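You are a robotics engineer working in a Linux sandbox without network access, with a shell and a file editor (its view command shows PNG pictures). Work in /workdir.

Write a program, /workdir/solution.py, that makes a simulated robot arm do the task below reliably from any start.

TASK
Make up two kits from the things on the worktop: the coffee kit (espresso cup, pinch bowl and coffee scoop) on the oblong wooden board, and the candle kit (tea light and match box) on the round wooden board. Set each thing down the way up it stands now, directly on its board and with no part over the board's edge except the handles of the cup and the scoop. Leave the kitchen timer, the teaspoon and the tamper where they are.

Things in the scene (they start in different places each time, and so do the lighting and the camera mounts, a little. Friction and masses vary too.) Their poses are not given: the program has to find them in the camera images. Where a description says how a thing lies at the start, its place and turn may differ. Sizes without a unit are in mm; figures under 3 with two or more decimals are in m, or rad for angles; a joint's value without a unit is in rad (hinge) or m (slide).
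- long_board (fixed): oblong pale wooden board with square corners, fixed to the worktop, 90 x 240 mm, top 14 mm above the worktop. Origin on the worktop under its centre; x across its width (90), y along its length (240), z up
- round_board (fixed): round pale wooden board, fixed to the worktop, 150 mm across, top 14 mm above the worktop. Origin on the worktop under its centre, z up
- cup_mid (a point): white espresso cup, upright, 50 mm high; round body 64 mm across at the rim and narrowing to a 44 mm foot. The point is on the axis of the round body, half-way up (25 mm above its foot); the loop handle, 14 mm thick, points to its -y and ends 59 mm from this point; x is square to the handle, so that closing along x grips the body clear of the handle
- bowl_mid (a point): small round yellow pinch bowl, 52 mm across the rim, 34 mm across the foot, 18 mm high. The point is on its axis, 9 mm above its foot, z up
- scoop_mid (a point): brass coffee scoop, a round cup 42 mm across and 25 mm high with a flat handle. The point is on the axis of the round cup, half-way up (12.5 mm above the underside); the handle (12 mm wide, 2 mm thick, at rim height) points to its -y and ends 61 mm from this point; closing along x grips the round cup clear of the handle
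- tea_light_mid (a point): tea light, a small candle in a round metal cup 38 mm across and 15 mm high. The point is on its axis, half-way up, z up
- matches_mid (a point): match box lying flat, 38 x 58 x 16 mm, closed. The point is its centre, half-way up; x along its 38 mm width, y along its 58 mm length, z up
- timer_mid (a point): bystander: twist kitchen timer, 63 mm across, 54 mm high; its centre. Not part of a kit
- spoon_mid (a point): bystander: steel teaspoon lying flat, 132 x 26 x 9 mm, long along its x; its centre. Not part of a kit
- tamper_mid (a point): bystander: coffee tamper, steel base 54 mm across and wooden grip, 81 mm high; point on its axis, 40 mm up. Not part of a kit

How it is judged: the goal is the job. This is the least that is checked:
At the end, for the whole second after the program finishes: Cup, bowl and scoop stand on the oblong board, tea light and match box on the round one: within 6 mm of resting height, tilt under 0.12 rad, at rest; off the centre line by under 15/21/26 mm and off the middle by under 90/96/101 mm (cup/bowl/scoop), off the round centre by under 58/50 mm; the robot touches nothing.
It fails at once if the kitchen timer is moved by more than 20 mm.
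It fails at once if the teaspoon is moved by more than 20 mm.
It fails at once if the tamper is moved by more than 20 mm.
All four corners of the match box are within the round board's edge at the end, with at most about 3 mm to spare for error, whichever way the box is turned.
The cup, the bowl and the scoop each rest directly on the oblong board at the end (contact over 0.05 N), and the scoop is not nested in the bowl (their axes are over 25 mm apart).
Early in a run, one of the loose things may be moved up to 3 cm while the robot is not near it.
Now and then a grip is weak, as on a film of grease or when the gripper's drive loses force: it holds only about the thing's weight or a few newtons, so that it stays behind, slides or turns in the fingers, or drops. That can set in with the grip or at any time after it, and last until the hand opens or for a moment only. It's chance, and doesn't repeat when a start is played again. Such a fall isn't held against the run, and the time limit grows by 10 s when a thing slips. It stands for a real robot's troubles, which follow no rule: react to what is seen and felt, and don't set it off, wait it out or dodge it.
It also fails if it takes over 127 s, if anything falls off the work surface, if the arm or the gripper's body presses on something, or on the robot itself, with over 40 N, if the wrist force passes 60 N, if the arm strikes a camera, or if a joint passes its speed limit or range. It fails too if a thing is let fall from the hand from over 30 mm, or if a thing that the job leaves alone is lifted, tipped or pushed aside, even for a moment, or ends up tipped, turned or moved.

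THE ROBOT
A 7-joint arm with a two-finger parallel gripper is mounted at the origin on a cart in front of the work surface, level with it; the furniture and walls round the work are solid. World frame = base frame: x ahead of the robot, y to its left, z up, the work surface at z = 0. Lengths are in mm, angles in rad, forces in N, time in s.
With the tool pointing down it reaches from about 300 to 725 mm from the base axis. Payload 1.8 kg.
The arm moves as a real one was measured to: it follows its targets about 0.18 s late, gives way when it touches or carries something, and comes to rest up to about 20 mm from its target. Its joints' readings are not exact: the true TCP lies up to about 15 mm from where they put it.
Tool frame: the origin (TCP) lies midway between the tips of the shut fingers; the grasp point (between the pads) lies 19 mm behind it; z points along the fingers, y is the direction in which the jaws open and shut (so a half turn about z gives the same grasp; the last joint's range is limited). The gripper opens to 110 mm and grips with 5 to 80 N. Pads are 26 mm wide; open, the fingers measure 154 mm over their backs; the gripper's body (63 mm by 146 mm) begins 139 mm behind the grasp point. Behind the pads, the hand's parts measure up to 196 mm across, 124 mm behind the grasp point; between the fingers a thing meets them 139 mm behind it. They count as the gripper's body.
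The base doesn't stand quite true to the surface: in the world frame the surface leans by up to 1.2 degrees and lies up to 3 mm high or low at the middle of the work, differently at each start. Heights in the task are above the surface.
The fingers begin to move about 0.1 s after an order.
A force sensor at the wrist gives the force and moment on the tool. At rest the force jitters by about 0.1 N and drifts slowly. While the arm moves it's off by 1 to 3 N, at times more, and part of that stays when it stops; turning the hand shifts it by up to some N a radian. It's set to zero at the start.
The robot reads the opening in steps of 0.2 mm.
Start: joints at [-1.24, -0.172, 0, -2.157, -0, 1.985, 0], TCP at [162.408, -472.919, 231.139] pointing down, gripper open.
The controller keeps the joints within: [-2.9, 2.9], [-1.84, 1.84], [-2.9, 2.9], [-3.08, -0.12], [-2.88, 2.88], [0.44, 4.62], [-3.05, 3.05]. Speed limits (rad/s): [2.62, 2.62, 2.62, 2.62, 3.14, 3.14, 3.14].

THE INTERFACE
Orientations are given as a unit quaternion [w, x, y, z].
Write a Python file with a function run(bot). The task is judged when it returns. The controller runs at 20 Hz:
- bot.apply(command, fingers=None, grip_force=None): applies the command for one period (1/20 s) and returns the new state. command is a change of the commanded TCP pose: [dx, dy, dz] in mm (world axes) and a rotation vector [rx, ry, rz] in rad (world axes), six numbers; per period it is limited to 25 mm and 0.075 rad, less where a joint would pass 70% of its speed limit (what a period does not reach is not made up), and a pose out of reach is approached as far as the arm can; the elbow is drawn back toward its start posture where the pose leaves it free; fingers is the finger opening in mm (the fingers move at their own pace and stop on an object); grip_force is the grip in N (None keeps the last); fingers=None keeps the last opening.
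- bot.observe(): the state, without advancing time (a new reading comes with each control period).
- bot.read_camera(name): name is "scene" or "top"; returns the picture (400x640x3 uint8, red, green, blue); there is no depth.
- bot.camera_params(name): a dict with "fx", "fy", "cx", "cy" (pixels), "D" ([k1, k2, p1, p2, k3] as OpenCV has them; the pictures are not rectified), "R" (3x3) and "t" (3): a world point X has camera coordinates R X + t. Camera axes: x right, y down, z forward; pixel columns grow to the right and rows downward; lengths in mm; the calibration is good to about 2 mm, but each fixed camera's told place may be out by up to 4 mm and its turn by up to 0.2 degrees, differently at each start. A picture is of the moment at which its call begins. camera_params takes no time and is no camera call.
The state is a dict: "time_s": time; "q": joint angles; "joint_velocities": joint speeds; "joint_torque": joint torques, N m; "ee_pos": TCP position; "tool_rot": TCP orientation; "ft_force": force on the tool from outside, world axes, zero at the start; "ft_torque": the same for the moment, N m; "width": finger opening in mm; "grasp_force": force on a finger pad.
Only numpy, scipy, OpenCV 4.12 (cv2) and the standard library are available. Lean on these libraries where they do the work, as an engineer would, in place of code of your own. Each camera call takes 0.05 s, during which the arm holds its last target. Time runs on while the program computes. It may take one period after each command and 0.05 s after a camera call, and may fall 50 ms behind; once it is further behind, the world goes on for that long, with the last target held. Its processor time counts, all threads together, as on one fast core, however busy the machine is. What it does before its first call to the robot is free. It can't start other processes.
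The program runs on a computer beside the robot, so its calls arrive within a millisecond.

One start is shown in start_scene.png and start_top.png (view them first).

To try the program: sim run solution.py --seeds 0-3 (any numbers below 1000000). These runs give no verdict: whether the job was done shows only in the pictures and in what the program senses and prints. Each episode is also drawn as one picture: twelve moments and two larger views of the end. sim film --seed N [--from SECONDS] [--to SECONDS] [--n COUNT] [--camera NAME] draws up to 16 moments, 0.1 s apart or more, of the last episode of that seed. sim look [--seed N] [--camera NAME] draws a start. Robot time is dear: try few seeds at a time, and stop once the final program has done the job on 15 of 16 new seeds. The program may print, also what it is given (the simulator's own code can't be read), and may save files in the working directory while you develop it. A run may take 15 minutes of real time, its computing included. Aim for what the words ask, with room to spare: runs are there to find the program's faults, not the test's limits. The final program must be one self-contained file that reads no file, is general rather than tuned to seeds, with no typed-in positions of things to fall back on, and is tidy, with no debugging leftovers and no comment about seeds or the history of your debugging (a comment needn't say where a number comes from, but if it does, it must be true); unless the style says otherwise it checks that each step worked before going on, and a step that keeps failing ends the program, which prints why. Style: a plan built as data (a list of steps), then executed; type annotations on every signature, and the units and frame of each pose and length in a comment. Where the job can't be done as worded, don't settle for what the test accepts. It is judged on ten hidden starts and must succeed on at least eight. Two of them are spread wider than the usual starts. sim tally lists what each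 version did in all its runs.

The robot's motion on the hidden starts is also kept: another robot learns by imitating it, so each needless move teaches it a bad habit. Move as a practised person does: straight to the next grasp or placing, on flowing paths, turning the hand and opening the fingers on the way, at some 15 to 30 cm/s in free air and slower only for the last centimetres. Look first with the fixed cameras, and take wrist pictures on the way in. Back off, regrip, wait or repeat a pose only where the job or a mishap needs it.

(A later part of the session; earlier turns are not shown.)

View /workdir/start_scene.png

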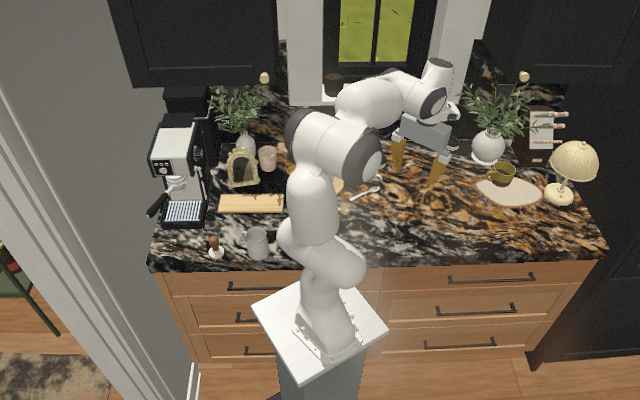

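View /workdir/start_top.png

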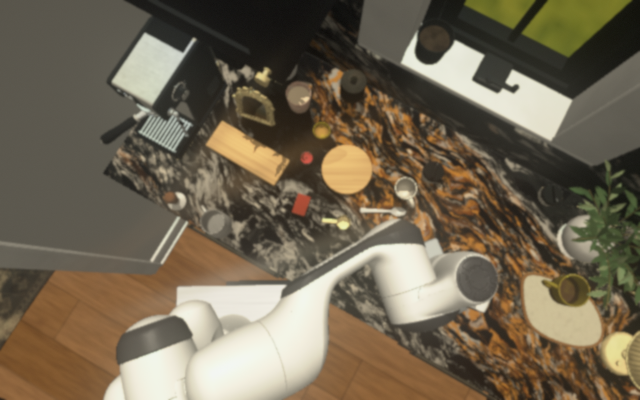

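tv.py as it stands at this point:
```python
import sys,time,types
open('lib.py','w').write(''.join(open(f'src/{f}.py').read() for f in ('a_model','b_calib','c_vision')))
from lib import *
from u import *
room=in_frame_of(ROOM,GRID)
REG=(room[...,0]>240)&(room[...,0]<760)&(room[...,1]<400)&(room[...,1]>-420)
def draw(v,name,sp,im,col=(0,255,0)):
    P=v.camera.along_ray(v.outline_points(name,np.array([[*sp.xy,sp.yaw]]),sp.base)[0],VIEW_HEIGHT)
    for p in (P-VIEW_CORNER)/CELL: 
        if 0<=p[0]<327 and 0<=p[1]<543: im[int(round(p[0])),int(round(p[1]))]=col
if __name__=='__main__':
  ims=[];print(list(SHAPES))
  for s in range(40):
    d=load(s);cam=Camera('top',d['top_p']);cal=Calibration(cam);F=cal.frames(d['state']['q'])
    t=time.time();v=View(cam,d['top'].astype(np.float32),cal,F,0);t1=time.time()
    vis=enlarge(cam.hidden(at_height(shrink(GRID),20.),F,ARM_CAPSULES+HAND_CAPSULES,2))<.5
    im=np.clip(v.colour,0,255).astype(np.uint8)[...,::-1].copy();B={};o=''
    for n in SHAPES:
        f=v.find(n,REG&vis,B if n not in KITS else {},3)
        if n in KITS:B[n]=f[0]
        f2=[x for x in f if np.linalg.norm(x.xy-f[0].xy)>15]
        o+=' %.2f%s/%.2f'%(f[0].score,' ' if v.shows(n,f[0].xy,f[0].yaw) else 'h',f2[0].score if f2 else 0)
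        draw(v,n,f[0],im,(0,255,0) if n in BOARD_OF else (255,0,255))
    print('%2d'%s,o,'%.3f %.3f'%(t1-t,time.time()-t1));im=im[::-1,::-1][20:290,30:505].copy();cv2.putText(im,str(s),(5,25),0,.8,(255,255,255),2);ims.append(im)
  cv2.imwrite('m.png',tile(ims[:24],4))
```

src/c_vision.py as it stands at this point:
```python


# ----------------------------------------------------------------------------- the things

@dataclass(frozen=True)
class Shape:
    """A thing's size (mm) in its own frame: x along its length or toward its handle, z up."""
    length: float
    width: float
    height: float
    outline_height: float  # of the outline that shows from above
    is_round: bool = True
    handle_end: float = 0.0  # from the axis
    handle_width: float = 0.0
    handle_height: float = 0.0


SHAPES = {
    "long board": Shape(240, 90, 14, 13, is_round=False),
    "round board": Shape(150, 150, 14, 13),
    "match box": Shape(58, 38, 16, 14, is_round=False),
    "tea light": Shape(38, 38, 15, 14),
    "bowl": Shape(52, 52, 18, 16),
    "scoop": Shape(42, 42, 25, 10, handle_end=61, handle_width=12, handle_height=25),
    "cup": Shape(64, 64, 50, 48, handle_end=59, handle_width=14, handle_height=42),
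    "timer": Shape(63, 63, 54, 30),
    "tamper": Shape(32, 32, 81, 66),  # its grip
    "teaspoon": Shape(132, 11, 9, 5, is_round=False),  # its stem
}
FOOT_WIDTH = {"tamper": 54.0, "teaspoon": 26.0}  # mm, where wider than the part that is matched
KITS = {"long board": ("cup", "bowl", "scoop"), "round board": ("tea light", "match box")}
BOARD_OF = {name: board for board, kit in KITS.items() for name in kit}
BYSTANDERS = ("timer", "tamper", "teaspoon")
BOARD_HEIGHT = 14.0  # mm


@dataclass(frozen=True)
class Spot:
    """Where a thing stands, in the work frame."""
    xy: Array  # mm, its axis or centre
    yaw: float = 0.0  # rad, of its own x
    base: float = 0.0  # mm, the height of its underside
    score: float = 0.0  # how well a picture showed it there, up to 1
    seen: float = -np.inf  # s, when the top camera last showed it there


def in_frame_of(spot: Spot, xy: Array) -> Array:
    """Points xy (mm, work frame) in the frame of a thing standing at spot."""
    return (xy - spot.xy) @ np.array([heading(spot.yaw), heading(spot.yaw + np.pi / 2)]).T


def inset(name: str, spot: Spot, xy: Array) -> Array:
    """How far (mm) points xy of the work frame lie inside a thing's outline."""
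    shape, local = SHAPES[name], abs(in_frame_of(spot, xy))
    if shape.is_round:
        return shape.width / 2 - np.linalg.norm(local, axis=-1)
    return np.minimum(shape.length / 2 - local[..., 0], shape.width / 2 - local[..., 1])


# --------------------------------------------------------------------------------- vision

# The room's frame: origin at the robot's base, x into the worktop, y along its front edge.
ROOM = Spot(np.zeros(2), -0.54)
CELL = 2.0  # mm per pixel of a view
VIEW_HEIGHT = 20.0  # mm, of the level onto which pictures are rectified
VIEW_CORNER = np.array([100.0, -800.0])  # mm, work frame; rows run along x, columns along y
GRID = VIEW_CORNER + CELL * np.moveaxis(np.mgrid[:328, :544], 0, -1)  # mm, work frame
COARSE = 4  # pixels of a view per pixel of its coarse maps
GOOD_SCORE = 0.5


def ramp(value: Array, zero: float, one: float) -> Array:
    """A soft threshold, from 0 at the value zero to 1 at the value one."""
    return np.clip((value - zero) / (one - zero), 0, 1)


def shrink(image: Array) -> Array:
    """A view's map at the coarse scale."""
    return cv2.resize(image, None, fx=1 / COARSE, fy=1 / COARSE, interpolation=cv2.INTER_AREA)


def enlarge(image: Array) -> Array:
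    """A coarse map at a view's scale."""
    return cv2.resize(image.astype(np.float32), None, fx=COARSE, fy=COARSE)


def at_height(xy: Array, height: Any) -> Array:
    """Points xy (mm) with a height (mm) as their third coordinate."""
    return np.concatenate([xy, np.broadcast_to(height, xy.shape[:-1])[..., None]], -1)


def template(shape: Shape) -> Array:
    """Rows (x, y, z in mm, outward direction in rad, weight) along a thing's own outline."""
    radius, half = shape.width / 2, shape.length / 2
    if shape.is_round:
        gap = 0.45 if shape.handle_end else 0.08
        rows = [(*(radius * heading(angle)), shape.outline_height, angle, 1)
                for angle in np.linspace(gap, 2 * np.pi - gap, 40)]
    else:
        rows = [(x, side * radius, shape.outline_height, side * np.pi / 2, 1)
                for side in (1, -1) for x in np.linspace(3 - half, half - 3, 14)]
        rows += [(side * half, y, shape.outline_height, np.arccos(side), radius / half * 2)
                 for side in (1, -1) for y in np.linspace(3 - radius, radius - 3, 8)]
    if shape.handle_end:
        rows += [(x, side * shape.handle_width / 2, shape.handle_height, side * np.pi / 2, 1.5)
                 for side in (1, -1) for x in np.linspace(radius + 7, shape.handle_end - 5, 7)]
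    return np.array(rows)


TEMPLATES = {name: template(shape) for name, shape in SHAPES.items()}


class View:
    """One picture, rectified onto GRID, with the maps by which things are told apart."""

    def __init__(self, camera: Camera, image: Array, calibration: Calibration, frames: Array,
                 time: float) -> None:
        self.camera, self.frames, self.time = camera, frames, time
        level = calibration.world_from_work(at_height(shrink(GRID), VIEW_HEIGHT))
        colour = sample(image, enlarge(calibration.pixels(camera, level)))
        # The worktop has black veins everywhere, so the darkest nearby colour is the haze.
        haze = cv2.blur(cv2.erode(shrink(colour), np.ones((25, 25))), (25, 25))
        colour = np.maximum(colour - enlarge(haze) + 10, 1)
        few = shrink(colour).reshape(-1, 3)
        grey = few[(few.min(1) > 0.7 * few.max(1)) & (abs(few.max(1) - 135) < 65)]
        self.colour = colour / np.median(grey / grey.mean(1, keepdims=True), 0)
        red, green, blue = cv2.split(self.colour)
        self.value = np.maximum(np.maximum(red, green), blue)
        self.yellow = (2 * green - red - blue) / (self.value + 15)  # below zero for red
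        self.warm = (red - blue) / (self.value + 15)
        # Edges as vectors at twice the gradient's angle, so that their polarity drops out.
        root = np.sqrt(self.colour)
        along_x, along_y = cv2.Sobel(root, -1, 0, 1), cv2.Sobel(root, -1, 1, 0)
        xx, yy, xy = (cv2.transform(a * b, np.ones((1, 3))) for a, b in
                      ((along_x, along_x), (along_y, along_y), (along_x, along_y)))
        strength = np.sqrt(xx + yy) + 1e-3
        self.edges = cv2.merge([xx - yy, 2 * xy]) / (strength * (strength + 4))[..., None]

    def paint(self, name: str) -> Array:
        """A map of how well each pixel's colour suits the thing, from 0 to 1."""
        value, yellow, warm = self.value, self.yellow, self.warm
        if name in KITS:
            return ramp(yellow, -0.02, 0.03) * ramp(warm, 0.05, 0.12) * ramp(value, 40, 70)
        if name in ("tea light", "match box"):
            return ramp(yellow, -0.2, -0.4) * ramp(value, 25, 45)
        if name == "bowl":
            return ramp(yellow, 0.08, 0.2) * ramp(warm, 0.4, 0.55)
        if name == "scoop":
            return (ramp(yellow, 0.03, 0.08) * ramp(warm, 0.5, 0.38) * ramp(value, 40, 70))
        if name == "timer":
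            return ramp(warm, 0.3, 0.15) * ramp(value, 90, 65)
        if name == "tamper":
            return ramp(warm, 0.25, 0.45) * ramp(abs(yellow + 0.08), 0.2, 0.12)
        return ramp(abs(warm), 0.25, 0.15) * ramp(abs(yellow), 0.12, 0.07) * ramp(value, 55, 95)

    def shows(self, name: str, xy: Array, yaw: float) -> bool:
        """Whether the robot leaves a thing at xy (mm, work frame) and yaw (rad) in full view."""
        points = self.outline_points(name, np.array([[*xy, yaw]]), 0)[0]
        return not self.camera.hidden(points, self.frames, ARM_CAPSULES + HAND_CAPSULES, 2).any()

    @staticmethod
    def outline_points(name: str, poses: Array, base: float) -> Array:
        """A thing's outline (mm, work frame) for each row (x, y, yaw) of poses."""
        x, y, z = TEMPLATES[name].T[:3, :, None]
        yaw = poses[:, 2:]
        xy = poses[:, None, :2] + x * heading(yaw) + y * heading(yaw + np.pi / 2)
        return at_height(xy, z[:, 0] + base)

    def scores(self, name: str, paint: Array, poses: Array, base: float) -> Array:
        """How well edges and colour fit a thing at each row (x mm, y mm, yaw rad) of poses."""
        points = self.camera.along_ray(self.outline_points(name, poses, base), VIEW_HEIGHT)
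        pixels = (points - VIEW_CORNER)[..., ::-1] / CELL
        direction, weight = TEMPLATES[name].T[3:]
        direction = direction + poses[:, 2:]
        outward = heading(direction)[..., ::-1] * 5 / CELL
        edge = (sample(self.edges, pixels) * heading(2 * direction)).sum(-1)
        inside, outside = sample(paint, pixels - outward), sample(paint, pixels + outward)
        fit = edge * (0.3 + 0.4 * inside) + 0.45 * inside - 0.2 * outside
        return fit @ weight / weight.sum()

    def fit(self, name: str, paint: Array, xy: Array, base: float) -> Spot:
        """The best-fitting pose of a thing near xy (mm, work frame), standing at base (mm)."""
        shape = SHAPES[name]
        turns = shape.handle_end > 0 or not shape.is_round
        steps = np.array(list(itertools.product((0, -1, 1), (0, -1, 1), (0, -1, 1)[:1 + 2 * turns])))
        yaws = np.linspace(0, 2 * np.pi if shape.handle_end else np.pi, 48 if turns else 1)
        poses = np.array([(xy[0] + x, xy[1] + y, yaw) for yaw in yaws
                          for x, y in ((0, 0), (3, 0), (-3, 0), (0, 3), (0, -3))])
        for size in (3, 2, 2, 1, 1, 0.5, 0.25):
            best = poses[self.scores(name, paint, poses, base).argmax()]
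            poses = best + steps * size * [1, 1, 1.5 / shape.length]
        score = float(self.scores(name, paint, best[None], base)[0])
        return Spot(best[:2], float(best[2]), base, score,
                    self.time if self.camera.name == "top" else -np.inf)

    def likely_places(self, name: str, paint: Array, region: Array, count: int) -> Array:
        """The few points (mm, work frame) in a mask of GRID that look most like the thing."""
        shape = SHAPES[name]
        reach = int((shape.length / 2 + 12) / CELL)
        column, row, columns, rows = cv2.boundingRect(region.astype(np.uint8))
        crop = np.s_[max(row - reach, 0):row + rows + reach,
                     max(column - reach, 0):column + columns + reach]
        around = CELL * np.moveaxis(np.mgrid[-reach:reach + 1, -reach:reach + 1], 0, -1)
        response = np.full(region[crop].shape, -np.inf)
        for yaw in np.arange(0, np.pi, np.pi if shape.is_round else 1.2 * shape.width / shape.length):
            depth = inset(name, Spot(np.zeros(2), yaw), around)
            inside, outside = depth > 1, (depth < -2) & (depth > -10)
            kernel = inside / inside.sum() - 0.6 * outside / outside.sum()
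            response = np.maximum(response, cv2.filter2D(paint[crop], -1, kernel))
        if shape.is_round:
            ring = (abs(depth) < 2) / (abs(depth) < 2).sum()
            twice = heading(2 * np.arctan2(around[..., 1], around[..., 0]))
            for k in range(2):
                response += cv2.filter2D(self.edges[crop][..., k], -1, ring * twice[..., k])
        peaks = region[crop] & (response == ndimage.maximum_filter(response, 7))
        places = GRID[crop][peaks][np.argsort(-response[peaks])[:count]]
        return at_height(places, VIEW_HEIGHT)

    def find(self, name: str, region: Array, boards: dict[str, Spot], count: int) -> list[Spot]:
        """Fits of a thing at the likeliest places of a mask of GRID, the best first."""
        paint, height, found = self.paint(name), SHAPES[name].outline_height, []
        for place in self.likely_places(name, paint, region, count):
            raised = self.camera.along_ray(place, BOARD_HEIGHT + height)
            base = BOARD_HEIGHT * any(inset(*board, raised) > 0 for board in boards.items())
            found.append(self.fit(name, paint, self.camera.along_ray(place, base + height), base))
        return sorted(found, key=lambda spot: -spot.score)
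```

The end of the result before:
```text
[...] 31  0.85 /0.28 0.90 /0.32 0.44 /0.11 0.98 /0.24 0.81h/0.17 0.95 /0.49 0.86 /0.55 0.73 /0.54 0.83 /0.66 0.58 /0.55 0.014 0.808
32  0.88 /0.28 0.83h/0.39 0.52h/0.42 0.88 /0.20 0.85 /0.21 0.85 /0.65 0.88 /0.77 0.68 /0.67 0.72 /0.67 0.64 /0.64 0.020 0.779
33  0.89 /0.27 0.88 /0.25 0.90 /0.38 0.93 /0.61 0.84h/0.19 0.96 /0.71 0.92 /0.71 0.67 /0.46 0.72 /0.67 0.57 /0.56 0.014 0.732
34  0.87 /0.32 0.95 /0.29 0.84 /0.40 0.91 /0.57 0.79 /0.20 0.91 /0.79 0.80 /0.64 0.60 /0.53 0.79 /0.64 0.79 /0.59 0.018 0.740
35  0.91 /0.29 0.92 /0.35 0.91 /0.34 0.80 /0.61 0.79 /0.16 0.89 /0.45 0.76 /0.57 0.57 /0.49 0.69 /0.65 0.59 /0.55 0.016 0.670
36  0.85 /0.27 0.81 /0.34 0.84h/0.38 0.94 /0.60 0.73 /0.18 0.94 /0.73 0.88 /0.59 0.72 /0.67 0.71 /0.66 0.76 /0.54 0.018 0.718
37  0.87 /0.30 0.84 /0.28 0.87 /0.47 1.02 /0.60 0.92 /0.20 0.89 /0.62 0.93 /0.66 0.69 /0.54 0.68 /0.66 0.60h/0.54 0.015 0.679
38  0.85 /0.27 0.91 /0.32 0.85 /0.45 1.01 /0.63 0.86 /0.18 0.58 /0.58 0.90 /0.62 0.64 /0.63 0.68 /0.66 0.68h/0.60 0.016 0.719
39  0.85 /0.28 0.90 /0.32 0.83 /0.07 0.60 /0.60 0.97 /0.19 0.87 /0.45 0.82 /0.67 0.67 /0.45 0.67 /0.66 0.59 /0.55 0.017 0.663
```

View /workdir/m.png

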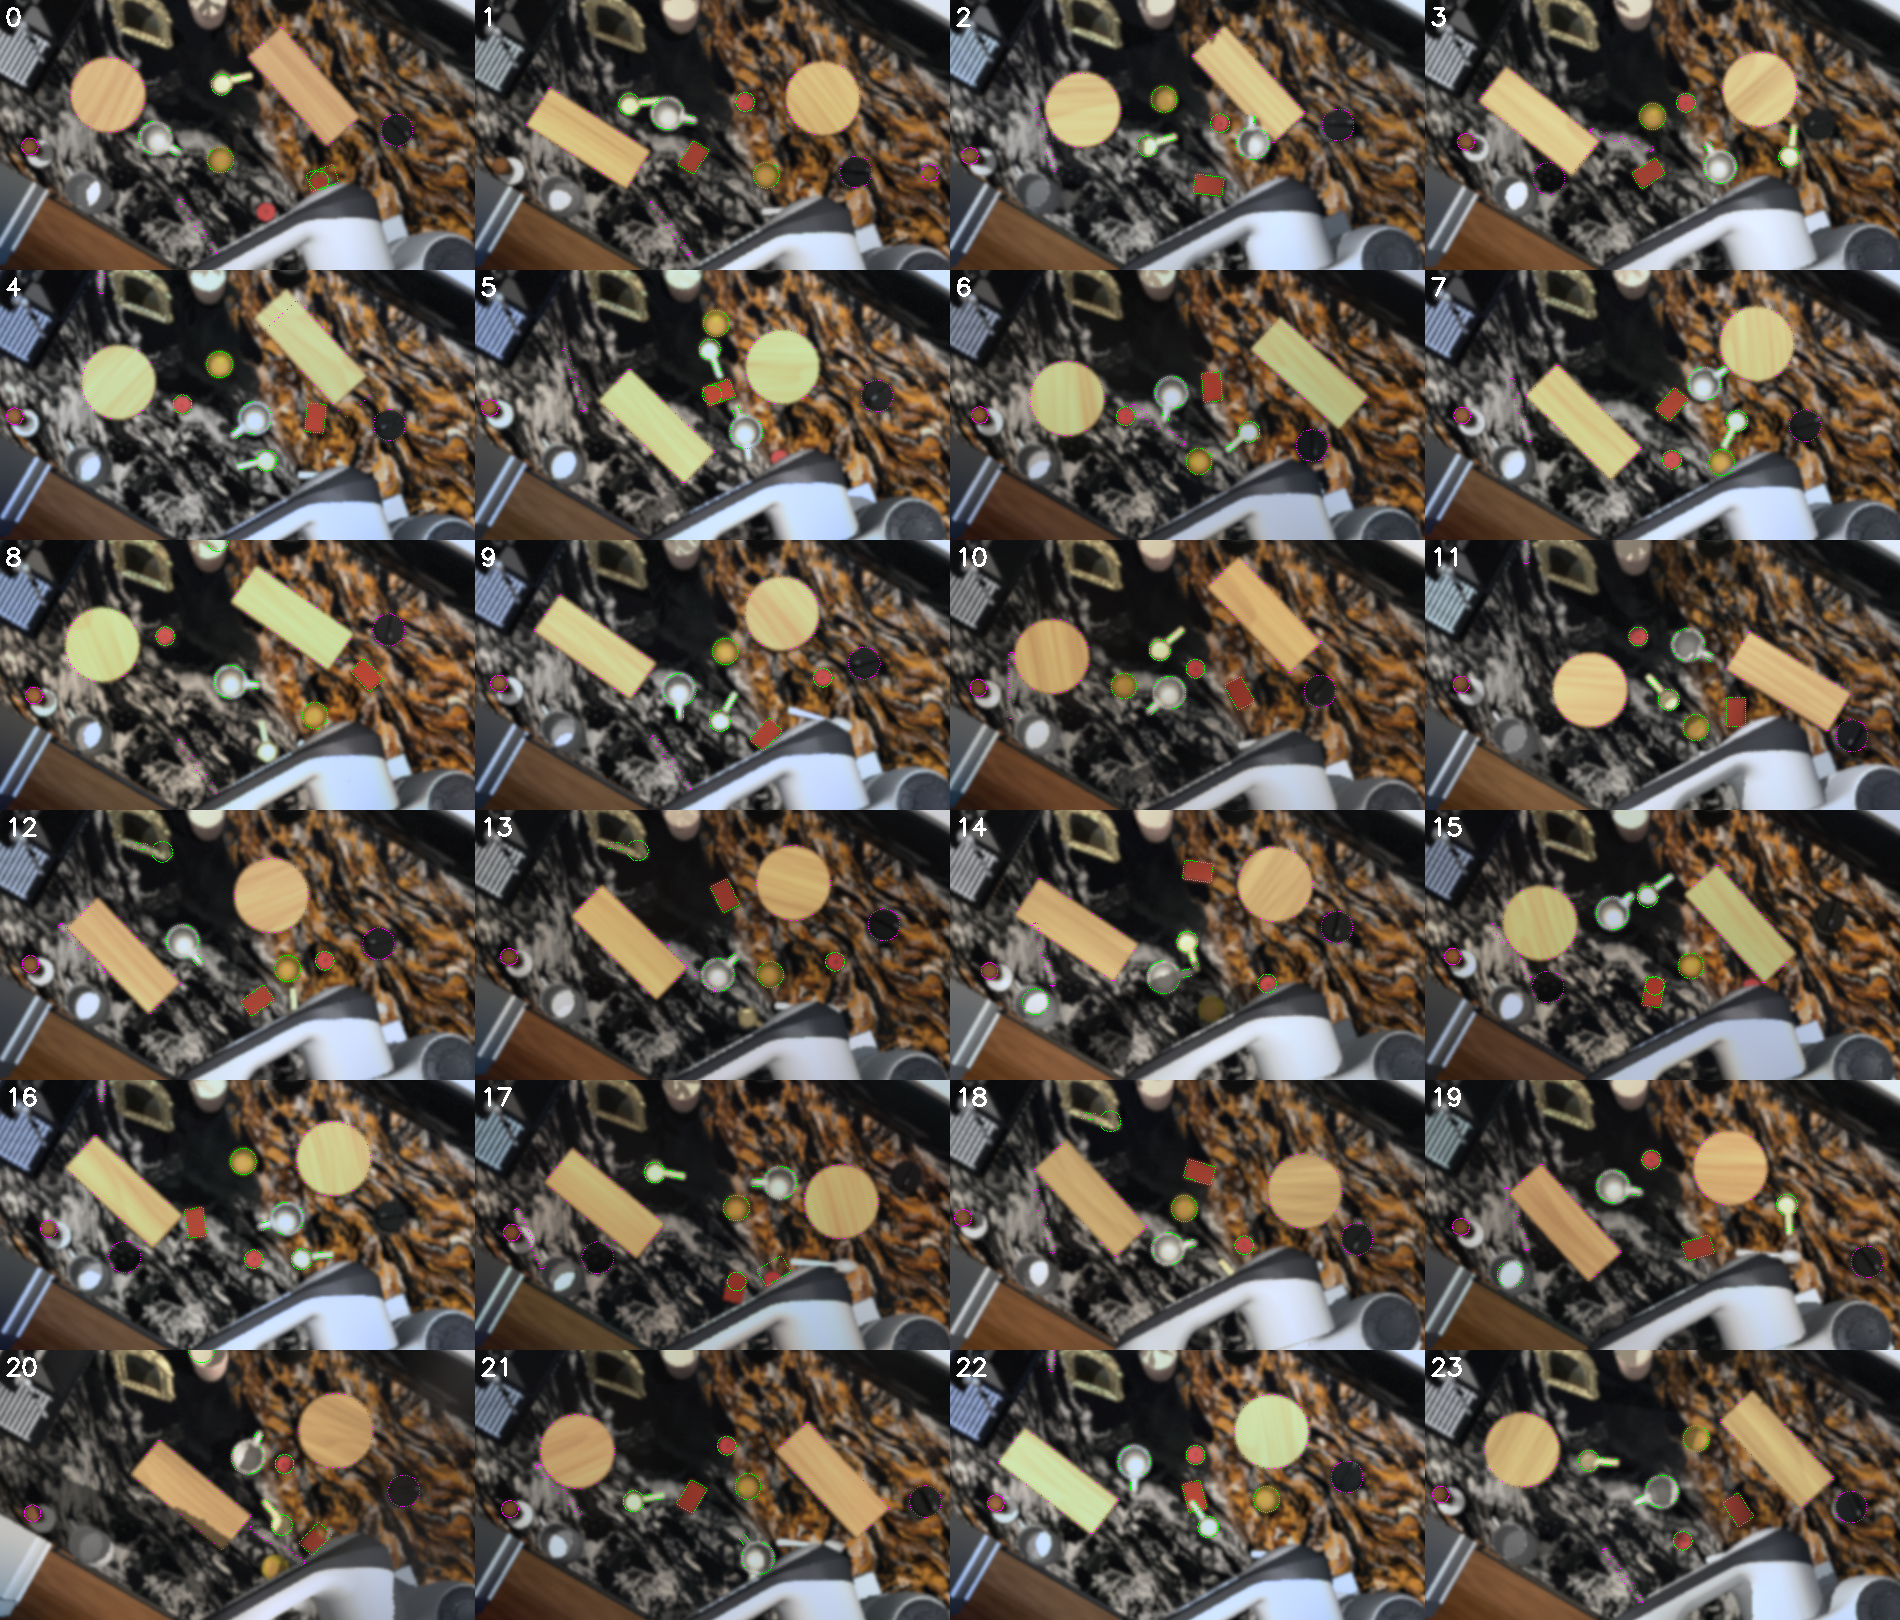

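```bash
cd /workdir; python3 - <<'E'
t=open('src/c_vision.py').read()
t=t.replace('''# --------------------------------------------------------------------------------- vision

# The room's frame: origin at the robot's base, x into the worktop, y along its front edge.
ROOM = Spot(np.zeros(2), -0.54)
''','''def prism(spot: Spot, centre: tuple[float, float], size: tuple[float, float], rounding: float,
          heights: tuple[float, float], berth: float) -> Array:
    """An upright obstacle with rounded corners, given in mm in spot's frame, and the clearance
    (berth, mm) it should be given. Returns x, y, yaw, half sizes, rounding, bottom, top, berth
    in the work frame."""
    xy = spot.xy + centre[0] * heading(spot.yaw) + centre[1] * heading(spot.yaw + np.pi / 2)
    return np.r_[xy, spot.yaw, np.divide(size, 2), rounding, np.add(heights, spot.base), berth]


def clearances(points: Array, prisms: Array) -> Array:
    """Signed distances (mm) from points (mm, work frame) to each prism, along a new last axis."""
    x, y, yaw, half_x, half_y, rounding, bottom, top, _ = prisms.astype(np.float32).T
    px, py, pz = np.split(points.astype(np.float32), 3, axis=-1)
    px, py = px - x, py - y
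    out_x = abs(px * np.cos(yaw) + py * np.sin(yaw)) - (half_x - rounding)
    out_y = abs(py * np.cos(yaw) - px * np.sin(yaw)) - (half_y - rounding)

    def beyond(a: Array, b: Array) -> Array:
        return (np.sqrt(np.maximum(a, 0) ** 2 + np.maximum(b, 0) ** 2)
                + np.minimum(np.maximum(a, b), 0))

    return beyond(beyond(out_x, out_y) - rounding, np.maximum(bottom - pz, pz - top))


# The room's frame: origin under the robot's base, x into the worktop, y along its front edge.
ROOM = Spot(np.zeros(2), -0.54)
WORK_AREA = np.array([[240, -440], [760, 400]])  # mm, room frame, least and greatest corner
FURNITURE = np.array([
    prism(ROOM, (748, 418), (400, 600), 0, (466, 1200), 25),  # wall cabinet
    prism(ROOM, (540, 158), (40, 42), 5, (490, 534), 25),  # its knob
    prism(ROOM, (1000, -200), (300, 1400), 0, (-50, 1200), 25),  # back wall
    prism(ROOM, (590, 520), (420, 230), 5, (-50, 305), 25),  # espresso machine
    prism(ROOM, (615, 280), (75, 130), 5, (-50, 175), 20),  # picture frame
    prism(ROOM, (730, 290), (170, 190), 80, (-50, 400), 15),  # vase of twigs
    prism(ROOM, (688, 187), (78, 78), 39, (-50, 88), 18),  # candle jar
    prism(ROOM, (790, 65), (80, 80), 40, (-50, 105), 18),  # canister
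    prism(ROOM, (255, 202), (82, 100), 40, (-50, 108), 18),  # milk jug
])


# --------------------------------------------------------------------------------- vision

''')
open('src/c_vision.py','w').write(t)
E
cat > tf.py <<'E'
from tv import *
D=[load(s) for s in range(40)];ims=[]
N,U=np.meshgrid(np.arange(1250,150,-1.2),np.arange(750,-350,-1.2),indexing='ij')
for c,z,k in (('top',0,1),('scene',0,1),('top',490,.64),('scene',490,.64)):
    X=at_height(k*(N[...,None]*heading(ROOM.yaw)+U[...,None]*heading(ROOM.yaw+np.pi/2)),float(z))
    m=np.mean([sample(d[c],proj(d[c+'_p'],X)) for d in D],0);m=(255*(m/255)**.6).astype(np.uint8)[...,::-1].copy()
    cam=Camera(c,D[0][c+'_p']);cam.centre=np.mean([Camera(c,d[c+'_p']).centre for d in D],0)
    for f in FURNITURE[:2] if z else FURNITURE[2:]:
        a=np.linspace(0,2*np.pi,41)+.01;L=np.sign(heading(a))*(f[3:5]-f[5])+f[5]*heading(a);P=f[:2]+L[:,:1]*heading(f[2])+L[:,1:]*heading(f[2]+np.pi/2)
        for h,col in ((max(f[6],0),(0,255,0)),(min(f[7],700),(0,0,255))):
            q=in_frame_of(ROOM,cam.along_ray(at_height(P,h),z))/k
            cv2.polylines(m,[np.c_[(750-q[:,1])/1.2,(1250-q[:,0])/1.2].astype(np.int32)],True,col)
    ims.append(m)
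cv2.imwrite('m.png',tile(ims,2))
E
python3 tf.py
```

View /workdir/m.png

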